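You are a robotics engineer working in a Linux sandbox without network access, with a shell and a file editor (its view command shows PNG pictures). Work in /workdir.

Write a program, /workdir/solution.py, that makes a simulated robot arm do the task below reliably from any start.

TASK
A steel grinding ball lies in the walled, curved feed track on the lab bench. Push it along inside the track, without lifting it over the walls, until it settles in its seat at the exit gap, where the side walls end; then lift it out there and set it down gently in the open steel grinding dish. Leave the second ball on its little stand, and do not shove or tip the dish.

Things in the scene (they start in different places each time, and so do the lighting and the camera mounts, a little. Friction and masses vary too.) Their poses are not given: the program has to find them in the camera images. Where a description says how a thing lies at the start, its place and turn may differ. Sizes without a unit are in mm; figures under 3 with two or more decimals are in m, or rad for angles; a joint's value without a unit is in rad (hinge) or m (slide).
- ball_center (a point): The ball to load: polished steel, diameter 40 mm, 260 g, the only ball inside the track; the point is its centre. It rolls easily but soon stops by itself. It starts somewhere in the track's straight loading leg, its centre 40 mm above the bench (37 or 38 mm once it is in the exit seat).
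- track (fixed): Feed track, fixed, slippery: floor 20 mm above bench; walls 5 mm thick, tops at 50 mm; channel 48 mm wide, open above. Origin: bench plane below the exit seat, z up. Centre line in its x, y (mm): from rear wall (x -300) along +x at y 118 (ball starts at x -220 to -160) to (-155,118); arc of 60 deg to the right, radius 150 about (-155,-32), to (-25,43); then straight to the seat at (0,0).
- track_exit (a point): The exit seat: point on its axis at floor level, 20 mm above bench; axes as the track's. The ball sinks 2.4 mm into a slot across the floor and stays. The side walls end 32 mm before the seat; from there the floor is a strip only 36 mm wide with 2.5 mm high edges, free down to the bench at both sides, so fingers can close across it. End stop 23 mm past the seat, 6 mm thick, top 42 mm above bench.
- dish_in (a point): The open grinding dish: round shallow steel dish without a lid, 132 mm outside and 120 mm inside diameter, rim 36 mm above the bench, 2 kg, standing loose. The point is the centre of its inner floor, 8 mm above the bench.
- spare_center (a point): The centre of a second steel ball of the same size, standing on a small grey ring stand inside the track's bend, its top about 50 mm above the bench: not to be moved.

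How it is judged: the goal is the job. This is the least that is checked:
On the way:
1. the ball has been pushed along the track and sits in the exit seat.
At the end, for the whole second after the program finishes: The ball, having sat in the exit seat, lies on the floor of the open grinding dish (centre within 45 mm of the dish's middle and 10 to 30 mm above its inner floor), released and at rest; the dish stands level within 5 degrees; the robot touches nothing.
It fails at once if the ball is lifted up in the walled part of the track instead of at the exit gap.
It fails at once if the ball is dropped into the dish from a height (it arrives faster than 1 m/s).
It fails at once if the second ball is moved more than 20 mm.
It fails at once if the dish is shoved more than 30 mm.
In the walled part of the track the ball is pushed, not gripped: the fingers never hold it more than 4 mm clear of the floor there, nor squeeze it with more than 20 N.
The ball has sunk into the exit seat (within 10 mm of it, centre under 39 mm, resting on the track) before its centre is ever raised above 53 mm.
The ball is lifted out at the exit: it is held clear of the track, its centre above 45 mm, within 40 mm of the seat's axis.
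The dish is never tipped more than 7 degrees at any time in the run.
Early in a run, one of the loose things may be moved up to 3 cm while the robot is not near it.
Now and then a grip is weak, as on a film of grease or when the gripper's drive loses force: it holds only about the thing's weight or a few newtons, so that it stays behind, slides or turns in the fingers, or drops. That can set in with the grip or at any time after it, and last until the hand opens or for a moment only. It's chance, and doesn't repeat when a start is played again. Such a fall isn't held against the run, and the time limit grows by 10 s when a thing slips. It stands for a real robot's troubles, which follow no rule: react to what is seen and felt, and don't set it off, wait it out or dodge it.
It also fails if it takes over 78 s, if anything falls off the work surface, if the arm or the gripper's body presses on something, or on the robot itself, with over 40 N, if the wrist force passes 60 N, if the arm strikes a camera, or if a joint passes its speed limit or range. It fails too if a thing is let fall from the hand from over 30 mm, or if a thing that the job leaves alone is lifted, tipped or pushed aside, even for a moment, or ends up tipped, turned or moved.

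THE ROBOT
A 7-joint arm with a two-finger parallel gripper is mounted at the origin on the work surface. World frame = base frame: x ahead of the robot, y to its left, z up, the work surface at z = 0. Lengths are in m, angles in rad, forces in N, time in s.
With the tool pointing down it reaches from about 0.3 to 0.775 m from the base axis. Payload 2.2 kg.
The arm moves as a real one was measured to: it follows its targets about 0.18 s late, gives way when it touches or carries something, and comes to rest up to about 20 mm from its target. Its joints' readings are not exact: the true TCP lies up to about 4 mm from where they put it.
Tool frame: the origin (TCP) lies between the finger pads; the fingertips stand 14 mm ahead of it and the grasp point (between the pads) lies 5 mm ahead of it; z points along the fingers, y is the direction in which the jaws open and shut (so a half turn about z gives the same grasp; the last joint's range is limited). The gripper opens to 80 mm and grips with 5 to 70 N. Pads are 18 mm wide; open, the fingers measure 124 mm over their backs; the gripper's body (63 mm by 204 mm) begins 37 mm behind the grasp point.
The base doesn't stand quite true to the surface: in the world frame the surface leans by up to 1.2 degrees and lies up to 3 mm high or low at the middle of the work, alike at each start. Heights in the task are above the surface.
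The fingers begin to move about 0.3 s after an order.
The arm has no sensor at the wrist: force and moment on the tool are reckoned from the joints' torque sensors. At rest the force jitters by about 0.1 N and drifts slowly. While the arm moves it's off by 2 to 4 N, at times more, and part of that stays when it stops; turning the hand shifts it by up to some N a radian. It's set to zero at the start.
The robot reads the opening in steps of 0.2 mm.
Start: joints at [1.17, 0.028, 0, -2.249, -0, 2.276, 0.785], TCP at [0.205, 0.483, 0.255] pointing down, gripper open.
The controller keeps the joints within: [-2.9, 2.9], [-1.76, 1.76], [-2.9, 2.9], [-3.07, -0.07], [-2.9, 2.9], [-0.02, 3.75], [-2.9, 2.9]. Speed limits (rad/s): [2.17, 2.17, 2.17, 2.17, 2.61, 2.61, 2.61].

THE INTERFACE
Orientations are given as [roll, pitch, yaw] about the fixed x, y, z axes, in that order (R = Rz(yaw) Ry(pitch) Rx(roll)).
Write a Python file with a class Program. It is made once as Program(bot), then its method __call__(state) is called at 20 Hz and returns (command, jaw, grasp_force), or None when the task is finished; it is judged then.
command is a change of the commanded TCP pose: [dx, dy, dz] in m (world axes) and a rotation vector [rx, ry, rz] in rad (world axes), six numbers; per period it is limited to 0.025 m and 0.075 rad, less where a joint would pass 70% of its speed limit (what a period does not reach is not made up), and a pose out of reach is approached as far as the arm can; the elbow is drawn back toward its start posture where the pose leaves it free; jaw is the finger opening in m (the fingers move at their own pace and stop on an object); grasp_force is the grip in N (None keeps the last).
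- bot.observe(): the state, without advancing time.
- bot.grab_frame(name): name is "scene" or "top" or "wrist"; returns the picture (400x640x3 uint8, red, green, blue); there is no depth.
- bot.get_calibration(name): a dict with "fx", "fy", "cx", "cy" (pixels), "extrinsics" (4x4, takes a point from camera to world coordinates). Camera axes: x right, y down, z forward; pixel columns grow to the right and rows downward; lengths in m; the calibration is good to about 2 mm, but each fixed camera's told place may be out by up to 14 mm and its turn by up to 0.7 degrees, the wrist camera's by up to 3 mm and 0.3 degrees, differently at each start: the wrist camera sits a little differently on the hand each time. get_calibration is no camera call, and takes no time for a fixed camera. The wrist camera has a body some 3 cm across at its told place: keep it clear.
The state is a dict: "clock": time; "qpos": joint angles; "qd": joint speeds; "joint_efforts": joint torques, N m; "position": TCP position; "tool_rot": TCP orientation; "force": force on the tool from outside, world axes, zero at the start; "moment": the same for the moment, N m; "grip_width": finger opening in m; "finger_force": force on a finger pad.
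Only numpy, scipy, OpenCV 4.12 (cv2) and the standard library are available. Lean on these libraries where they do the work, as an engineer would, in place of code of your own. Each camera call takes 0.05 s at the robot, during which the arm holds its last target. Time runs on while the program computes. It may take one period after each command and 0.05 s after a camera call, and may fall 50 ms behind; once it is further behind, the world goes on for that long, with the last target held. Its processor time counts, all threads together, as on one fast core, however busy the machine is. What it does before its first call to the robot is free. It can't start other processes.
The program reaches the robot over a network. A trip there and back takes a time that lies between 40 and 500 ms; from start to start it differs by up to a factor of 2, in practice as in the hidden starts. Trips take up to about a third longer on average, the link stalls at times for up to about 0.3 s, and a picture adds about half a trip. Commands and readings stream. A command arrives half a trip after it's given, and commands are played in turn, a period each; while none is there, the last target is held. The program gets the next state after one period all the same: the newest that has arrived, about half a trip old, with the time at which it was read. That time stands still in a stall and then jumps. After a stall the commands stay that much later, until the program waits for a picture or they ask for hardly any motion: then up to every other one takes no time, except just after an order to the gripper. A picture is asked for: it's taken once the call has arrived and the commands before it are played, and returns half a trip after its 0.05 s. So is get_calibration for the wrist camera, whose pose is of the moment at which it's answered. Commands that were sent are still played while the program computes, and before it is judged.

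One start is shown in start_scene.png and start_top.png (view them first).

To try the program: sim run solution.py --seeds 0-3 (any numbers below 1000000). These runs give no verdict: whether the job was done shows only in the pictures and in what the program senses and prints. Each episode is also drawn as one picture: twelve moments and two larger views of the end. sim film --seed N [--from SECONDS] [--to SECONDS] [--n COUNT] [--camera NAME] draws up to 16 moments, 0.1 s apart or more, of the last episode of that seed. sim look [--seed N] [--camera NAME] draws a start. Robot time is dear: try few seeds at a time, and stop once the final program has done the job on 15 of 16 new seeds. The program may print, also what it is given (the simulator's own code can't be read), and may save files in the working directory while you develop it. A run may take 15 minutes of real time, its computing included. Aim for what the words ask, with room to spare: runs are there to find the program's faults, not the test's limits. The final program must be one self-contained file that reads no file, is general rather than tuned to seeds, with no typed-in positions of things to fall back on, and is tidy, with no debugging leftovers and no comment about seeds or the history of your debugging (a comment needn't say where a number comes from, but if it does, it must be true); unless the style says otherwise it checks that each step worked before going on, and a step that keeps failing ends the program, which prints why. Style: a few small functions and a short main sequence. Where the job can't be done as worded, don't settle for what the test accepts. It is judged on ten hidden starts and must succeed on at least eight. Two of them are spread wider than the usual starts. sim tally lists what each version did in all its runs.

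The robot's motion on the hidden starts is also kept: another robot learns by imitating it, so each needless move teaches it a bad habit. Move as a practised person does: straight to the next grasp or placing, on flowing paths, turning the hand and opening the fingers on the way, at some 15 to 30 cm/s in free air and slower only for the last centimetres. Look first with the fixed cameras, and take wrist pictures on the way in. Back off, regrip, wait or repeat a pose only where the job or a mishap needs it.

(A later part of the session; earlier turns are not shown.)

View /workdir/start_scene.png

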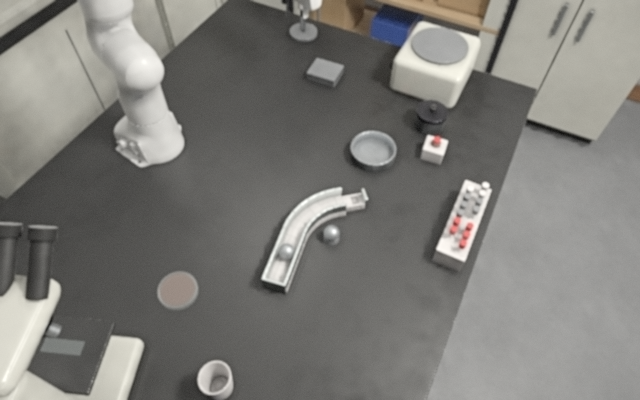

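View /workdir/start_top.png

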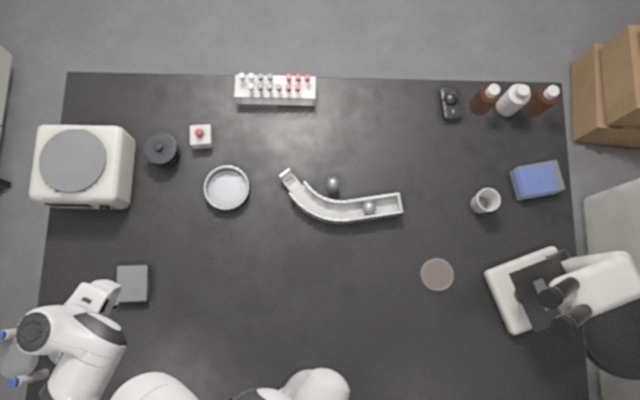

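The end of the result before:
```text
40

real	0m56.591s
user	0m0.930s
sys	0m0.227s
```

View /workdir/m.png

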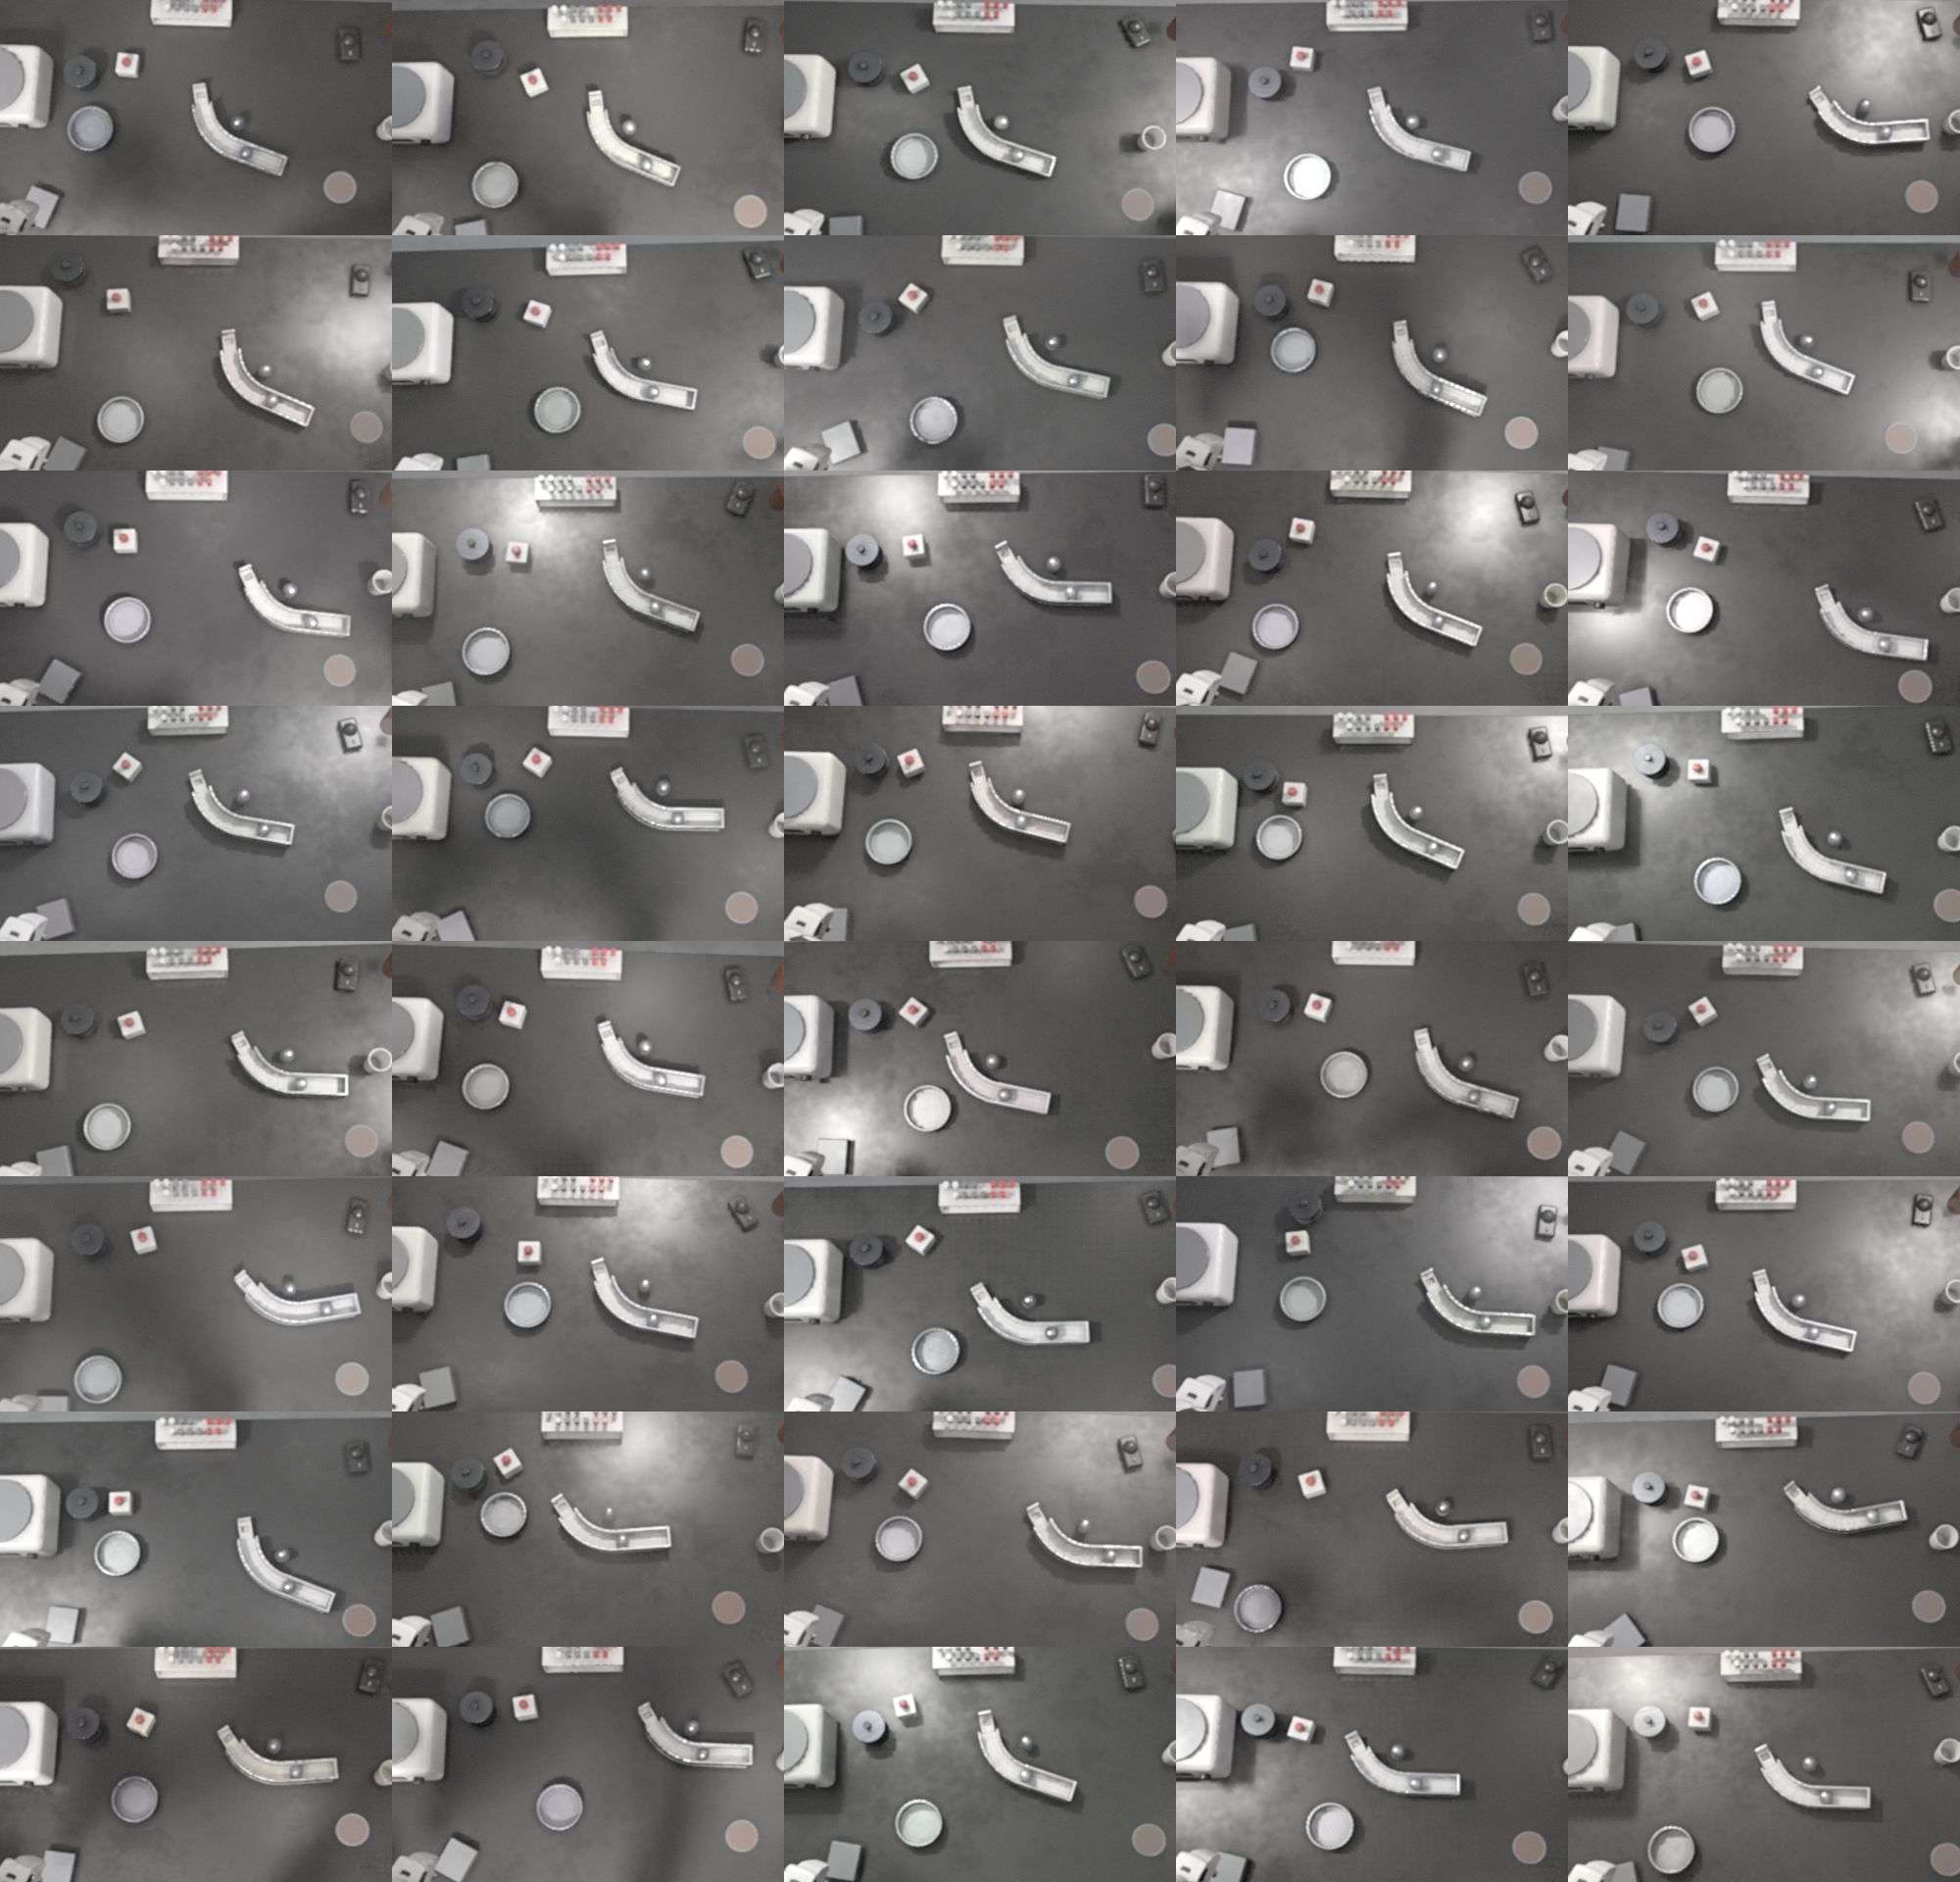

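```bash
cd /workdir; cat > vis.py <<'E'
import cv2
import numpy as np
from scipy.ndimage import map_coordinates
from scipy.optimize import least_squares
from scipy.spatial.transform import Rotation
cv2.setNumThreads(1)
BALL_R=0.020
LEG,ARC_R,ARC=0.145,0.150,np.radians(60)
SEAT_S=LEG+ARC_R*ARC+0.0497
def centre_line(s,side=0.0,z=0.0):
    s=np.asarray(s,float)
    turn=np.clip((s-LEG)/ARC_R,0,ARC)
    run=s-LEG-ARC_R*turn
    c,n=np.cos(turn),np.sin(turn)
    r=ARC_R+side
    return np.stack([-0.155+r*n+run*c,-0.032+r*c-run*n,z+0*s],-1),-turn
def unit(a): return np.stack([np.cos(a),np.sin(a),0*a],-1)
def along(s0,s1,side,z,step=0.005):
    p,h=centre_line(np.arange(s0,s1,step),side,z)
    return np.hstack([p,unit(h-np.sign(side)*np.pi/2)])
def across(s,half,z,sign):
    p,h=centre_line(np.full(7,s),np.linspace(-half,half,7),z)
    return np.hstack([p,sign*unit(h)])
OUTLINE=np.vstack([along(0,SEAT_S-.032,k*.029,.05) for k in(-1,1)]+[along(SEAT_S-.025,SEAT_S+.022,k*.018,.0225) for k in(-1,1)]+[across(-.005,.025,.05,1),across(SEAT_S+.029,.015,.042,-1)])
def ring(r,z,n=72):
    u=unit(np.linspace(0,2*np.pi,n,endpoint=False))
    return np.hstack([r*u+[0,0,z],-u])
class View:
    def __init__(s,img,cal,pose=None):
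        s.img=img
        s.grey=cv2.cvtColor(img,cv2.COLOR_RGB2GRAY).astype('f4')
        s.K=np.array([[cal['fx'],0,cal['cx']],[0,cal['fy'],cal['cy']],[0,0,1]])
        s.T=np.array(cal['extrinsics']) if pose is None else pose
        s.P=s.K@np.linalg.inv(s.T)[:3]
    def project(s,p):
        h=p@s.P[:,:3].T+s.P[:,3]
        return h[...,:2]/h[...,2:]
    def plan(s,lo,hi,z,res):
        H=s.P@np.array([[res,0,lo[0]],[0,res,lo[1]],[0,0,z],[0,0,1]])
        size=tuple(int(v) for v in (np.subtract(hi,lo)/res))
        return cv2.warpPerspective(s.grey,H,size,flags=cv2.INTER_LINEAR|cv2.WARP_INVERSE_MAP,borderMode=cv2.BORDER_REPLICATE)
def edge_field(g,sig,floor):
    g=cv2.GaussianBlur(g,(0,0),sig)
    d=np.dstack([cv2.Sobel(g,-1,1,0),cv2.Sobel(g,-1,0,1)])/8
    return d/(np.linalg.norm(d,axis=2,keepdims=True)+floor)
def search(view,model,z,yaws,res,lo=(0.1,-.65),hi=(1.,.65)):
    F=edge_field(view.plan(lo,hi,z,res),.8,5)
    mid=model[:,:3].mean(0)*[1,1,0]
    h=int(np.linalg.norm(model[:,:2]-mid[:2],axis=1).max()/res)+2
    F=cv2.copyMakeBorder(F,h,h,h,h,cv2.BORDER_CONSTANT)
    best=(-1,)
    H,W=F.shape[0]-2*h,F.shape[1]-2*h
    for yaw in yaws:
        R=Rotation.from_euler('z',yaw)
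        ij=np.rint(R.apply(model[:,:3]-mid)[:,:2]/res).astype(int)+h
        T=np.zeros((2*h+1,2*h+1,2),'f4')
        np.add.at(T,(ij[:,1],ij[:,0]),R.apply(model[:,3:])[:,:2]/len(model))
        S=cv2.matchTemplate(F,T,cv2.TM_CCORR)
        _,v,_,at=cv2.minMaxLoc(S)
        if v>best[0]: best=(v,np.r_[np.array(at)*res+lo,0]-R.apply(mid),yaw,S,at)
    return best
E
cat > t1.py <<'E'
from vis import *
import pickle,glob,time
D=pickle.load(open(sorted(glob.glob('d/p*.pk'))[0],'rb'))
out=[]
for i in range(10,50):
    im=cv2.imread(f'L/top_{i}.png')[...,::-1].copy()
    v=View(im,D['top'][1]); t=time.process_time()
    a=search(v,OUTLINE,.045,np.radians(np.arange(0,360,6)),.006); t1=time.process_time()
    b=search(v,ring(.066,.036),.036,[0],.003); t2=time.process_time()
    def second(r,rad):
        S=r[3].copy(); cv2.circle(S,r[4],rad,0,-1); return S.max()
    print(i,'%.2f %.2f'%(a[0],second(a,12)),a[1].round(3),round(np.degrees(a[2])),'| %.2f %.2f'%(b[0],second(b,20)),b[1].round(3),'%.2f %.2f'%(t1-t,t2-t1))
E
python3 t1.py
```

```text
10 0.83 0.34 [0.644 0.106 0.   ] 66 | 0.81 0.40 [0.541 0.433 0.   ] 0.18 0.02
11 0.85 0.37 [0.614 0.094 0.   ] 66 | 0.84 0.41 [0.376 0.388 0.   ] 0.17 0.01
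12 0.84 0.37 [0.622 0.155 0.   ] 72 | 0.84 0.40 [0.457 0.313 0.   ] 0.17 0.01
13 0.83 0.33 [0.634 0.107 0.   ] 72 | 0.86 0.39 [0.397 0.31  0.   ] 0.17 0.01
14 0.76 0.35 [ 0.614 -0.051  0.   ] 96 | 0.82 0.41 [0.538 0.274 0.   ] 0.17 0.01
15 0.83 0.35 [0.602 0.016 0.   ] 66 | 0.84 0.41 [0.376 0.337 0.   ] 0.17 0.01
16 0.86 0.28 [0.599 0.083 0.   ] 78 | 0.86 0.38 [0.4   0.208 0.   ] 0.17 0.01
17 0.83 0.34 [0.635 0.023 0.   ] 78 | 0.82 0.34 [0.37  0.256 0.   ] 0.17 0.01
18 0.86 0.37 [0.632 0.034 0.   ] 66 | 0.83 0.40 [0.58  0.352 0.   ] 0.17 0.01
19 0.85 0.31 [0.698 0.1   0.   ] 66 | 0.84 0.39 [0.457 0.25  0.   ] 0.17 0.01
20 0.84 0.40 [ 0.593 -0.038  0.   ] 84 | 0.84 0.41 [0.475 0.319 0.   ] 0.17 0.01
21 0.76 0.31 [0.692 0.052 0.   ] 66 | 0.80 0.40 [0.388 0.418 0.   ] 0.17 0.01
22 0.76 0.38 [0.664 0.037 0.   ] 90 | 0.86 0.39 [0.454 0.217 0.   ] 0.17 0.01
23 0.83 0.35 [0.65  0.046 0.   ] 66 | 0.84 0.41 [0.46  0.403 0.   ] 0.17 0.01
24 0.84 0.30 [ 0.527 -0.056  0.   ] 84 | 0.86 0.42 [0.508 0.34  0.   ] 0.17 0.01
25 0.81 0.31 [0.701 0.113 0.   ] 78 | 0.83 0.40 [0.475 0.301 0.   ] 0.17 0.01
26 0.78 0.42 [0.688 0.019 0.   ] 90 | 0.82 0.42 [0.595 0.358 0.   ] 0.17 0.01
27 0.78 0.36 [0.736 0.125 0.   ] 72 | 0.85 0.40 [0.52  0.388 0.   ] 0.17 0.01
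28 0.86 0.35 [0.686 0.094 0.   ] 66 | 0.86 0.43 [0.532 0.394 0.   ] 0.17 0.01
29 0.82 0.33 [0.586 0.047 0.   ] 72 | 0.86 0.39 [0.4   0.256 0.   ] 0.18 0.01
30 0.75 0.36 [ 0.604 -0.017  0.   ] 90 | 0.84 0.40 [0.373 0.376 0.   ] 0.17 0.01
31 0.81 0.37 [0.647 0.059 0.   ] 78 | 0.84 0.41 [0.49  0.421 0.   ] 0.17 0.01
32 0.84 0.35 [0.611 0.203 0.   ] 78 | 0.83 0.39 [0.424 0.274 0.   ] 0.17 0.01
33 0.84 0.33 [ 0.616 -0.037  0.   ] 72 | 0.82 0.41 [0.52  0.205 0.   ] 0.17 0.01
34 0.80 0.31 [0.551 0.106 0.   ] 84 | 0.82 0.43 [0.478 0.262 0.   ] 0.17 0.01
35 0.79 0.39 [ 0.602 -0.021  0.   ] 96 | 0.81 0.42 [0.322 0.403 0.   ] 0.17 0.01
36 0.80 0.33 [0.641 0.083 0.   ] 78 | 0.82 0.41 [0.541 0.298 0.   ] 0.17 0.01
37 0.86 0.44 [0.562 0.115 0.   ] 90 | 0.82 0.35 [0.4  0.25 0.  ] 0.16 0.01
38 0.78 0.31 [ 0.611 -0.056  0.   ] 84 | 0.82 0.38 [0.559 0.322 0.   ] 0.17 0.01
39 0.82 0.33 [0.599 0.125 0.   ] 78 | 0.85 0.40 [0.538 0.367 0.   ] 0.16 0.01
40 0.84 0.33 [ 0.572 -0.026  0.   ] 66 | 0.86 0.34 [0.499 0.352 0.   ] 0.17 0.01
41 0.76 0.28 [0.632 0.189 0.   ] 96 | 0.84 0.39 [0.619 0.37  0.   ] 0.17 0.01
42 0.73 0.29 [ 0.617 -0.05   0.   ] 84 | 0.78 0.40 [0.547 0.358 0.   ] 0.17 0.01
43 0.82 0.43 [0.638 0.039 0.   ] 96 | 0.77 0.36 [0.34  0.451 0.   ] 0.17 0.01
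44 0.83 0.30 [0.672 0.028 0.   ] 102 | 0.86 0.39 [0.541 0.322 0.   ] 0.17 0.01
45 0.78 0.46 [0.632 0.021 0.   ] 96 | 0.77 0.39 [0.466 0.301 0.   ] 0.17 0.01
46 0.79 0.35 [ 0.725 -0.062  0.   ] 84 | 0.83 0.42 [0.442 0.202 0.   ] 0.17 0.01
47 0.80 0.32 [0.694 0.101 0.   ] 72 | 0.85 0.38 [0.4   0.298 0.   ] 0.17 0.01
48 0.82 0.35 [0.622 0.163 0.   ] 90 | 0.85 0.41 [0.388 0.244 0.   ] 0.17 0.01
49 0.77 0.30 [0.605 0.118 0.   ] 84 | 0.85 0.37 [0.325 0.388 0.   ] 0.17 0.01
```

```bash
cd /workdir; rm -f d/h*; cat vis.py > probe2.py; cat >> probe2.py <<'E'
import pickle,os
def down(yaw): return Rotation.from_euler('xyz',[np.pi,0,yaw])
class Program:
    def __init__(s,bot):
        s.bot=bot; s.g=s.main(); s.log=[]; s.pics=[]; s.jaw=.08
    def __call__(s,st):
        s.st=st
        r=next(s.g,None)
        if r is None: pickle.dump((s.log,s.pics,s.info),open(f'/workdir/d/h{os.getpid()}.pk','wb'))
        return r
    def step(s,p,yaw):
        d=np.r_[p-s.p,0,0,yaw-s.yaw]; s.p=p;s.yaw=yaw
        s.log.append((s.st,p,yaw))
        return d,s.jaw,20
    def go(s,p,yaw,T):
        p0,y0=s.p,s.yaw
        for t in np.linspace(0,1,int(T*20)+1)[1:]:
            u=t*t*(3-2*t); yield s.step(p0+(p-p0)*u,y0+(yaw-y0)*u)
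    def pic(s,n='wrist',cal=True):
        a=s.bot.observe(); im=s.bot.grab_frame(n); b=s.bot.observe()
        s.pics.append((n,im,s.bot.get_calibration(n) if cal else None,a,b,len(s.log)))
        return View(im,s.pics[-1][2]) if cal else None
    def main(s):
        s.p=s.st['position'].copy(); s.yaw=s.st['tool_rot'][2]
        v=s.pic('top'); s.pic('scene'); s.pic()
        _,o,yaw,*_=search(v,OUTLINE,.045,np.radians(np.arange(0,360,6)),.006)
        dish=search(v,ring(.066,.036),.036,[0],.003)[1]
        s.info=(o,yaw,dish)
        R=Rotation.from_euler('z',yaw)
        def at(x,z):
            p,h=centre_line(x,0,z); return o+R.apply(p),yaw+h
        s.jaw=0
        yield from s.go(*at(.1,.17),3)
        yield from s.go(s.p,s.yaw,.7); s.pic()
        yield from s.go(*at(.06,.095),1)
        yield from s.go(s.p,s.yaw,.7); s.pic()
        for k,x in enumerate(np.arange(.06,SEAT_S-.03,.004)):
            yield s.step(*at(x,.095))
            if k in(25,50): s.pic(cal=False)
        yield from s.go(s.p,s.yaw,1); s.pic()
        s.jaw=.06
        yield from s.go(dish+[0,0,.2],0.,2)
        yield from s.go(s.p,s.yaw,1); s.pic()
E
sim run probe2.py --seeds 10,14; ls d pics
```

```text
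seed 10: ran (15.45 s, 0.22 s of it while the program computed)
  peaks (forces smoothed over 0.04 s; joint_speed as a share of its limit): {'wrist_N': 0.75, 'joint_speed': 0.28}
seed 14: ran (16.06 s, 0.21 s of it while the program computed)
  peaks (forces smoothed over 0.04 s; joint_speed as a share of its limit): {'wrist_N': 0.93, 'joint_speed': 0.55}
seed 10 drawn, picture: /workdir/pics/film_4_10.png
seed 14 drawn, picture: /workdir/pics/film_4_14.png
2 run
d:
h3672.pk
h3673.pk
p0_1281.pk
p1_1283.pk

pics:
film_4_10.png
film_4_14.png
look_1.png
look_2.png
look_3.png
look_4.png
look_5.png
look_6.png
look_7.png
look_8.png
```

```bash
cd /workdir; cat > t2.py <<'E'
from vis import *
import pickle,glob
np.set_printoptions(precision=1,suppress=True,linewidth=200)
cols=[]
for f in sorted(glob.glob('d/h*.pk')):
    log,pics,info=pickle.load(open(f,'rb'))
    cols.append(np.vstack([p[1] for p in pics[3:]]))
    for p in pics:
        print(p[0],p[3]['clock'],p[4]['clock'],p[5])
        if p[0]=='wrist' and p[2]:
            T=np.eye(4);T[:3,:3]=Rotation.from_euler('xyz',p[4]['tool_rot']).as_matrix();T[:3,3]=p[4]['position']
            X=np.linalg.inv(T)@p[2]['extrinsics'];print('   ',X[:3,3]*1e3,np.degrees(Rotation.from_matrix(X[:3,:3]).as_euler('xyz')))
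    for i,(st,p,yaw) in enumerate(log):
        if i%4==0:
            e=(Rotation.from_euler('xyz',st['tool_rot'])*Rotation.from_euler('xyz',[np.pi,0,yaw]).inv()).as_rotvec()
            print(i,'%.3f'%st['clock'],p*1e3,(st['position']-p)*1e3,np.degrees(e),st['force'],'%.1f'%(st['grip_width']*1e3))
cv2.imwrite('m.png',np.hstack(cols)[...,::-1])
E
python3 t2.py
```

View /workdir/m.png

View /workdir/pics/film_4_10.png

```text
top 0.0 0.0917 0
scene 0.0917 0.2083 0
wrist 0.2083 0.3167 0
    [ 78.2   6.5 -79.1] [-21.3   0.1  90. ]
wrist 4.275 4.3917 74
    [ 78.2   6.5 -79.1] [-21.3   0.1  90. ]
wrist 6.1333 6.25 108
    [ 78.2   6.5 -79.1] [-21.2   0.1  90.1]
wrist 7.5917 7.7 134
wrist 8.95 9.0667 159
wrist 10.8167 10.9333 194
    [ 78.2   6.6 -79.1] [-21.3   0.   90.1]
wrist 13.975 14.0917 254
    [ 78.2   6.5 -79.1] [-21.3   0.1  90. ]
0 0.000 [204.8 482.4 252. ] [-0.2  0.5  0.1] [-0.3  0.1 -0. ] [0. 0. 0.] 80.6
4 0.775 [209.3 472.1 250.5] [-4.7 10.8  1.6] [-0.3  0.1 -0.1] [-0.   0.  -0.1] 80.6
8 0.975 [219.  449.6 247.1] [-13.2  30.7   2.9] [-0.5  0.2 -0.5] [-0.9  0.8  0.2] 77.6
12 1.175 [233.2 416.9 242.2] [-18.7  50.4   0.5] [-1.   0.4 -1.3] [-1.1  2.2 -0.1] 59.0
16 1.375 [251.  375.9 236. ] [-20.8  63.8   1. ] [-1.1  0.6 -1.6] [-0.8  0.5 -0.1] 39.0
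20 1.575 [271.5 328.5 229. ] [-22.9  72.6   3.5] [-1.   0.8 -1.8] [-2.1  0.7 -0.3] 19.1
24 1.775 [293.9 276.8 221.2] [-24.1  77.7   5.2] [-1.1  0.9 -1.9] [-0.3  0.2  0.9] 1.4
28 1.975 [317.4 222.7 213.1] [-24.7  79.5   6.1] [-1.1  0.9 -2. ] [-1.7  2.7  0.7] 0.5
32 2.175 [341.1 168.  204.9] [-25.   78.4   6.7] [-1.1  0.9 -2. ] [-2.4  0.9  0.5] 0.5
36 2.375 [364.2 114.9 196.9] [-25.3  75.1   7.1] [-0.9  0.9 -2. ] [-1.3 -0.7  1.2] 0.5
40 2.575 [385.7  65.1 189.5] [-25.8  70.    8. ] [-0.5  0.9 -1.9] [-0.5  0.9  0.3] 0.5
44 2.775 [405.   20.7 182.8] [-27.9  63.6  11.6] [ 0.4  0.6 -1.8] [-1.5  1.1 -0.1] 0.5
48 2.975 [421.1 -16.4 177.3] [-31.   54.4  10.4] [ 0.7  0.1 -1.5] [-1.1  1.5  0.3] 0.5
52 3.175 [433.2 -44.3 173.1] [-28.   43.    8.9] [ 0.4 -0.  -1.1] [-1.9  0.3  1.5] 0.5
56 3.375 [440.4 -61.  170.6] [-21.2  29.5   6.5] [ 0.3  0.  -1. ] [-1.   1.3  1.8] 0.5
60 3.575 [442.1 -64.9 170. ] [-13.1  11.7   3. ] [ 0.1  0.2 -0.8] [-0.2  1.6 -0.5] 0.5
64 3.775 [442.1 -64.9 170. ] [-8.6  1.9  0.8] [-0.2  0.3 -0.8] [0.1 0.5 1.3] 0.5
68 3.975 [442.1 -64.9 170. ] [-7.6  2.6  0.4] [-0.3  0.4 -0.7] [0.3 0.3 1.2] 0.5
72 4.175 [442.1 -64.9 170. ] [-7.5  3.1  0.7] [-0.4  0.4 -0.6] [ 0.3 -0.1  0.7] 0.5
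76 4.533 [441.4 -67.2 165.4] [-6.7  5.1  5.5] [-0.4  0.3 -0.7] [ 0.4 -0.2  0.6] 0.5
80 4.733 [438.6 -75.6 148.9] [-3.9 13.  21. ] [-0.3  0.3 -0.7] [0.  0.2 0.5] 0.5
84 4.933 [435.  -86.8 126.9] [ 0.3 17.5 33.8] [-0.3  0.2 -0.7] [-0.3  0.7  0.7] 0.5
88 5.133 [431.7 -97.  106.7] [ 2.5 16.4 34. ] [-0.3  0.2 -0.7] [-1.2  0.6  1.5] 0.5
92 5.333 [ 429.8 -102.7   95.5] [ 0.9 10.8 22.1] [-0.4  0.4 -0.7] [-0.3  0.3  0.6] 0.5
96 5.533 [ 429.7 -103.    95. ] [-2.6  3.3  5.4] [-0.5  0.7 -0.6] [-0.8  1.   0.9] 0.5
100 5.733 [ 429.7 -103.    95. ] [-3.9  1.9  0.2] [-0.5  0.8 -0.7] [-2.3  0.5  1.9] 0.5
104 5.933 [ 429.7 -103.    95. ] [-3.6  2.8 -0.1] [-0.3  0.8 -0.6] [-2.1  0.5  1.4] 0.5
108 6.133 [ 429.7 -103.    95. ] [-3.5  3.  -0.4] [-0.2  0.7 -0.7] [-1.9  0.2  1.2] 0.5
112 6.492 [434.7 -87.8  95. ] [ -8.4 -11.9  -0.7] [-0.   0.7 -0.7] [-2.3  0.1  1.5] 0.5
116 6.692 [439.6 -72.5  95. ] [-11.6 -19.2  -1. ] [0.2 0.6 0.2] [-2.1 -1.6  0.7] 0.5
120 6.892 [444.6 -57.3  95. ] [-13.3 -19.9  -1.1] [0.4 0.5 0.5] [-1.7 -1.  -0.3] 0.5
124 7.092 [449.5 -42.1  95. ] [-13.7 -20.5  -0.1] [0.5 0.3 0.5] [-1.7 -2.1 -1. ] 0.5
128 7.292 [454.5 -26.9  95. ] [-13.9 -20.4   1.3] [0.5 0.1 0.5] [-1.3 -2.3  0.8] 0.5
132 7.492 [459.8 -11.8  95. ] [-14.4 -20.3   2.4] [ 0.5 -0.2  4.7] [-1.7 -1.4  1.8] 0.5
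136 7.800 [466.6   2.7  95. ] [-13.2 -12.8   2.1] [ 0.4 -0.5  6.3] [-0.7 -1.  -0.7] 0.5
140 8.000 [474.9  16.3  95. ] [-17.4 -18.8   1.7] [ 0.4 -0.6  8.6] [-2.5 -2.   0. ] 0.5
144 8.200 [484.7  29.   95. ] [-19.6 -18.5   2. ] [ 0.3 -0.9  9. ] [-1.1 -0.6  0.5] 0.5
148 8.400 [495.7  40.6  95. ] [-21.6 -15.8   2.2] [ 0.3 -0.9  9.2] [-1.   0.1  0.6] 0.5
152 8.600 [507.9  50.9  95. ] [-23.4 -14.    2.2] [ 0.3 -0.9  9.4] [-2.  -0.1  2.1] 0.5
156 8.800 [521.1  59.9  95. ] [-25.1 -12.1   2.1] [ 0.2 -0.9  9.5] [-4.  -0.9  0.1] 0.5
160 9.117 [535.2  67.4  95. ] [-18.9  -5.7   2. ] [ 0.  -0.9  6.4] [-0.6 -1.9  0.4] 0.5
164 9.317 [550.1  73.4  95. ] [-25.4  -8.3   0.9] [-0.1 -0.8  9.2] [-1.6 -1.3 -2.2] 0.5
168 9.517 [565.5  77.8  95. ] [-28.5  -8.    1.7] [-0.2 -0.8  9.7] [-1.3  0.1 -2.6] 0.5
172 9.717 [581.1  81.1  95. ] [-29.2  -5.8   2.1] [-0.2 -0.8  4.6] [-1.8  1.4  0.2] 0.5
176 9.917 [585.  82.  95.] [-17.6  -3.1   1.7] [-0.2 -0.8  1.8] [-2.8  1.9  0.4] 0.5
180 10.117 [585.  82.  95.] [-6.7 -1.   0.5] [-0.3 -0.9  1.4] [-2.5  1.8  0.8] 0.5
184 10.317 [585.  82.  95.] [-5.1 -0.8 -0.9] [-0.4 -0.8  1.2] [-2.1  2.   0.7] 0.5
188 10.517 [585.  82.  95.] [-5.1 -0.4 -0.8] [-0.3 -0.8  1.1] [-2.3  2.   0.4] 0.5
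192 10.717 [585.  82.  95.] [-5.2  0.2 -1. ] [-0.2 -0.8  1. ] [-1.8  1.7  0.4] 0.5
196 11.075 [583.8  87.3  96.7] [-4.  -4.8 -2.8] [ 0.1 -0.8  1. ] [-2.1  1.5  1.1] 0.5
200 11.275 [579.  108.7 103.5] [  0.7 -24.2  -9.6] [ 0.2 -0.8  1.6] [-1.8  0.7  0.7] 0.5
204 11.475 [571.3 143.1 114.5] [  7.4 -44.9 -19.5] [ 0.5 -0.6  2.1] [ 0.1 -0.7  0.6] 12.0
208 11.675 [561.6 186.4 128.2] [ 12.6 -57.5 -27.4] [ 0.6 -0.5  2.6] [ 0.8  0.  -0.2] 32.0
212 11.875 [550.8 234.6 143.6] [ 14.3 -62.  -29.4] [ 0.7 -0.5  3. ] [0.4 0.2 0.6] 52.0
216 12.075 [539.7 283.8 159.2] [ 13.7 -63.2 -28.9] [ 0.8 -0.4  3.2] [1.7 1.  0.2] 59.9
220 12.275 [529.4 330.1 173.9] [ 11.8 -60.4 -27.3] [ 0.9 -0.3  3.1] [ 1.1 -1.  -1.5] 59.9
224 12.475 [520.6 369.4 186.4] [  8.3 -52.9 -23.5] [ 0.9 -0.2  2.9] [0.9 0.4 0.1] 59.9
228 12.675 [514.2 397.8 195.5] [  2.7 -41.1 -15.1] [ 1.  -0.2  2.4] [ 1.4  1.3 -0.5] 59.9
232 12.875 [511.1 411.4 199.8] [ -2.6 -23.8  -6.7] [ 1.  -0.2  1.8] [ 0.3 -0.4  1. ] 59.9
236 13.075 [511. 412. 200.] [-5.8 -5.8 -2.1] [ 1.  -0.1  1.1] [0.7 1.5 0.1] 59.9
240 13.275 [511. 412. 200.] [-4.9 -1.5 -2.3] [ 1.  -0.1  0.9] [0.4 0.7 1.2] 59.9
244 13.475 [511. 412. 200.] [-4.6 -1.2 -3. ] [ 1.  -0.1  0.9] [0.3 1.2 0.9] 59.9
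248 13.675 [511. 412. 200.] [-4.5 -1.1 -2.8] [ 1.  -0.1  0.9] [0.1 1.1 1.1] 59.9
252 13.875 [511. 412. 200.] [-4.5 -1.1 -2.8] [ 1.  -0.1  0.9] [0.3 1.  1.2] 59.9
top 0.0 0.125 0
scene 0.125 0.2833 0
wrist 0.2833 0.45 0
    [ 78.2   6.5 -79.1] [-21.3   0.1  90. ]
wrist 4.425 4.5917 74
    [ 77.9   6.4 -78.9] [-21.2   0.1  90. ]
wrist 6.3667 6.5333 108
    [ 78.    6.4 -79. ] [-21.3   0.1  90. ]
wrist 7.9083 8.075 134
wrist 9.325 9.4917 159
wrist 11.2417 11.4083 194
    [ 78.2   6.6 -79.1] [-21.3   0.1  90.1]
wrist 14.4833 14.65 254
    [ 78.2   6.5 -79.1] [-21.3   0.1  90. ]
0 0.000 [204.9 482.3 252. ] [-0.3  0.6  0.1] [-0.3  0.1 -0. ] [0. 0. 0.] 80.6
4 0.925 [210.8 468.1 250.5] [-6.2 14.8  1.6] [-0.3  0.1 -0.6] [ 0.2  0.1 -0.2] 80.6
8 1.125 [223.7 437.3 247.1] [-18.   43.3   3.1] [-0.5  0.2 -2. ] [0.3 1.6 1. ] 79.7
12 1.325 [242.4 392.4 242.2] [-26.5  72.    0.6] [-1.   0.4 -3.3] [-0.9  3.3  1. ] 62.2
16 1.525 [265.8 336.2 236. ] [-30.2  92.3   1.6] [-1.2  0.7 -4.2] [-1.2  2.  -1.1] 42.4
20 1.725 [292.9 271.3 229. ] [-32.8 105.6   4.7] [-1.2  0.8 -4.9] [-0.2  1.3 -0.9] 22.2
24 1.925 [322.5 200.5 221.2] [-34.8 113.2   6.9] [-1.4  0.8 -5.4] [-0.3  0.9 -1.8] 3.0
28 2.125 [353.4 126.2 213.1] [-36.5 115.6   8.3] [-1.4  0.8 -5.7] [-1.1  3.5 -1.9] 0.5
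32 2.325 [384.7  51.4 204.9] [-38.9 114.5   9.4] [-1.1  0.9 -5.8] [-1.3  2.3 -0.3] 0.5
36 2.525 [415.1 -21.5 196.9] [-43.  111.8  11.8] [-0.3  0.8 -5.7] [ 0.4  1.3 -1.9] 0.5
40 2.725 [443.6 -89.7 189.5] [-51.5 107.7  14. ] [ 1.1  0.2 -5.2] [-0.8  1.1 -0.9] 0.5
44 2.925 [ 469.  -150.6  182.8] [-52.9 100.1  15.2] [ 1.6 -0.3 -4.7] [-0.6  3.  -0.8] 0.5
48 3.125 [ 490.2 -201.5  177.3] [-47.7  88.2  15. ] [ 1.8 -0.6 -4.3] [-0.   1.1 -1.9] 0.5
52 3.325 [ 506.1 -239.7  173.1] [-38.2  67.7  12.9] [ 0.7 -1.3 -3.7] [-0.4  1.9 -0.8] 0.5
56 3.525 [ 515.6 -262.5  170.6] [-28.2  44.4   8.3] [-0.5 -1.  -2.7] [-0.2  0.8 -0.3] 0.5
60 3.725 [ 517.9 -267.9  170. ] [-16.5  18.8   3.1] [-1.  -0.4 -1.6] [-0.7  0.4 -2.9] 0.5
64 3.925 [ 517.9 -267.9  170. ] [-8.5  3.9 -0.8] [-1.1 -0.1 -1.1] [-1.2  2.  -0.3] 0.5
68 4.125 [ 517.9 -267.9  170. ] [-4.8  3.9 -2.5] [-0.6 -0.3 -1. ] [-1.4  1.6  0.4] 0.5
72 4.325 [ 517.9 -267.9  170. ] [-3.2  5.1 -3.9] [-0.2 -0.5 -0.8] [-1.   1.2  1.2] 0.5
76 4.767 [ 518.2 -270.3  165.4] [-3.2  5.8 -1.4] [ 0.  -0.3 -0.1] [-0.3  1.6  1.4] 0.5
80 4.967 [ 519.1 -279.1  148.9] [-3.8 15.  14.6] [ 0.1 -0.3  0.1] [-0.   1.7  1.5] 0.5
84 5.167 [ 520.3 -290.8  126.9] [-7.4 24.1 32. ] [ 0.6 -0.1 -0.3] [1.1 2.1 1.5] 0.5
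88 5.367 [ 521.4 -301.5  106.7] [-10.1  24.9  36. ] [ 0.5  0.1 -1.1] [ 0.7  0.3 -0.8] 0.5
92 5.567 [ 522.1 -307.4   95.5] [-10.5  19.   23.6] [ 0.2  0.5 -1.2] [ 0.5 -1.2 -1.2] 0.5
96 5.767 [ 522.1 -307.7   95. ] [-9.3 10.   5. ] [ 0.1  0.7 -1.2] [ 1.8  0.2 -1.4] 0.5
100 5.967 [ 522.1 -307.7   95. ] [-7.5  6.9 -2.1] [ 0.3  0.7 -1.3] [ 1.1 -0.5 -0.4] 0.5
104 6.167 [ 522.1 -307.7   95. ] [-5.7  6.7 -1.6] [ 0.4  0.5 -0.9] [ 0.5 -0.6 -0.3] 0.5
108 6.367 [ 522.1 -307.7   95. ] [-5.4  6.3 -2. ] [ 0.5  0.5 -0.5] [ 0.1 -0.3 -0.1] 0.5
112 6.808 [ 520.4 -291.8   95. ] [ -3.8 -10.2  -2.6] [ 0.6  0.5 -0.1] [ 0.3 -0.1 -0.2] 0.5
116 7.008 [ 518.8 -275.9   95. ] [  0.4 -21.6  -3.1] [0.6 0.5 0.4] [-0.9 -2.1 -0.4] 0.5
120 7.208 [ 517.1 -260.    95. ] [  5.6 -25.3  -6.1] [0.7 0.5 0.6] [-0.  -3.  -0.2] 0.5
124 7.408 [ 515.4 -244.1   95. ] [  6.5 -26.4  -8.1] [0.7 0.5 0.6] [ 0.  -1.8 -0.9] 0.5
128 7.608 [ 513.7 -228.1   95. ] [  6.7 -26.2  -7.4] [0.8 0.5 0.6] [-1.  -1.  -1.8] 0.5
132 7.808 [ 512.5 -212.2   95. ] [  6.3 -25.8  -6.9] [0.8 0.5 4.8] [-0.8 -1.9 -2.4] 0.5
136 8.175 [ 512.8 -196.2   95. ] [  3.7 -13.6  -6.7] [0.8 0.5 6.2] [ 0.6  0.9 -0.1] 0.5
140 8.375 [ 514.9 -180.4   95. ] [  1.  -23.5  -6.4] [0.8 0.5 9.5] [-1.3 -0.4  0.7] 0.5
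144 8.575 [ 518.6 -164.8   95. ] [ -1.4 -24.8  -6.6] [ 0.8  0.5 10.1] [-0.3  0.4 -0.6] 0.5
148 8.775 [ 524.  -149.7   95. ] [ -3.2 -21.2  -6.5] [ 0.8  0.5 10.3] [-0.4  0.1 -0.1] 0.5
152 8.975 [ 530.9 -135.3   95. ] [ -6.  -20.   -6.2] [ 0.7  0.5 10.4] [-0.9  0.3 -1.8] 0.5
156 9.175 [ 539.3 -121.7   95. ] [-10.2 -18.9  -6.1] [ 0.6  0.6 10.5] [ 0.6 -0.3 -0.9] 0.5
160 9.542 [ 549.2 -109.1   95. ] [-11.9  -5.5  -4.7] [0.3 0.4 6. ] [-1.   0.3 -0.6] 0.5
164 9.742 [560.3 -97.6  95. ] [-20.  -12.5  -3.2] [0.2 0.2 9.6] [-2.4 -0.   0.6] 0.5
168 9.942 [572.6 -87.4  95. ] [-25.1 -15.4   0.3] [ 0.  -0.4 10.5] [-3.1  0.2 -1.4] 0.5
172 10.142 [585.5 -78.   95. ] [-26.6 -12.    1.8] [-0.2 -0.8  5.4] [-1.5 -0.5 -0.4] 0.5
176 10.342 [588.7 -75.6  95. ] [-17.5  -4.7   1.4] [-0.2 -0.8  1.9] [-1.5 -0.4 -0.9] 0.5
180 10.542 [588.7 -75.6  95. ] [-7.4  0.3  0.6] [-0.3 -0.8  1.2] [-1.8 -0.6 -0.3] 0.5
184 10.742 [588.7 -75.6  95. ] [-5.5  0.7 -0.5] [-0.3 -0.8  1. ] [-2.1 -0.5 -0.2] 0.5
188 10.942 [588.7 -75.6  95. ] [-5.4  1.9 -0.6] [-0.2 -0.8  0.9] [-1.4 -0.1 -0. ] 0.5
192 11.142 [588.7 -75.6  95. ] [-5.2  2.7 -0.8] [-0.  -0.8  0.8] [-1.7 -0.1 -0.6] 0.5
196 11.583 [587.5 -70.2  96.7] [-4.  -2.9 -2.7] [ 0.1 -0.8  1.3] [-1.5 -0.1 -0.6] 0.5
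200 11.783 [582.7 -48.5 103.5] [  1.  -23.6  -9.5] [ 0.1 -0.8  3.4] [-1.5 -1.1 -1.2] 0.5
204 11.983 [574.9 -13.6 114.5] [  9.8 -48.3 -20.7] [ 0.3 -0.7  5.6] [-1.4 -0.9 -2.3] 8.9
208 12.183 [565.1  30.3 128.2] [ 21.  -64.9 -29.3] [ 0.3 -0.7  7.3] [-0.7 -0.4 -1.9] 28.6
212 12.383 [554.2  79.2 143.6] [ 26.6 -70.5 -32. ] [ 0.4 -0.6  8.5] [-0.1 -0.7 -0.7] 48.6
216 12.583 [543.  129.1 159.2] [ 27.1 -70.8 -31.7] [ 0.5 -0.6  8.9] [ 1.4 -0.5 -2.1] 59.7
220 12.783 [532.5 175.9 173.9] [ 25.  -66.5 -29.8] [ 0.6 -0.5  8.7] [-1.   2.   0.3] 59.9
224 12.983 [523.6 215.8 186.4] [ 20.6 -57.1 -26.6] [ 0.7 -0.4  7.8] [-0.5  1.4 -0.4] 59.9
228 13.183 [517.2 244.6 195.5] [ 11.9 -43.3 -22.9] [ 0.8 -0.3  6.3] [-0.2  1.7 -1.3] 59.9
232 13.383 [514.1 258.4 199.8] [  4.2 -23.7 -16.2] [ 0.9 -0.3  4. ] [-1.5  1.8 -0.6] 59.9
236 13.583 [514. 259. 200.] [-0.6 -3.5 -9.3] [ 0.9 -0.2  1.7] [-2.1  0.2 -1.9] 59.9
240 13.783 [514. 259. 200.] [-1.4  1.6 -7. ] [ 0.9 -0.2  0.9] [-0.5 -0.7 -1.1] 59.9
244 13.983 [514. 259. 200.] [-1.4  1.6 -7. ] [ 0.9 -0.2  0.8] [-0.9 -0.1 -1.1] 59.9
248 14.183 [514. 259. 200.] [-1.4  1.6 -7. ] [ 0.9 -0.2  0.8] [-0.7 -0.1 -1.3] 59.9
252 14.383 [514. 259. 200.] [-1.4  1.6 -7. ] [ 0.9 -0.2  0.8] [-0.6 -0.  -1.3] 59.9
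```

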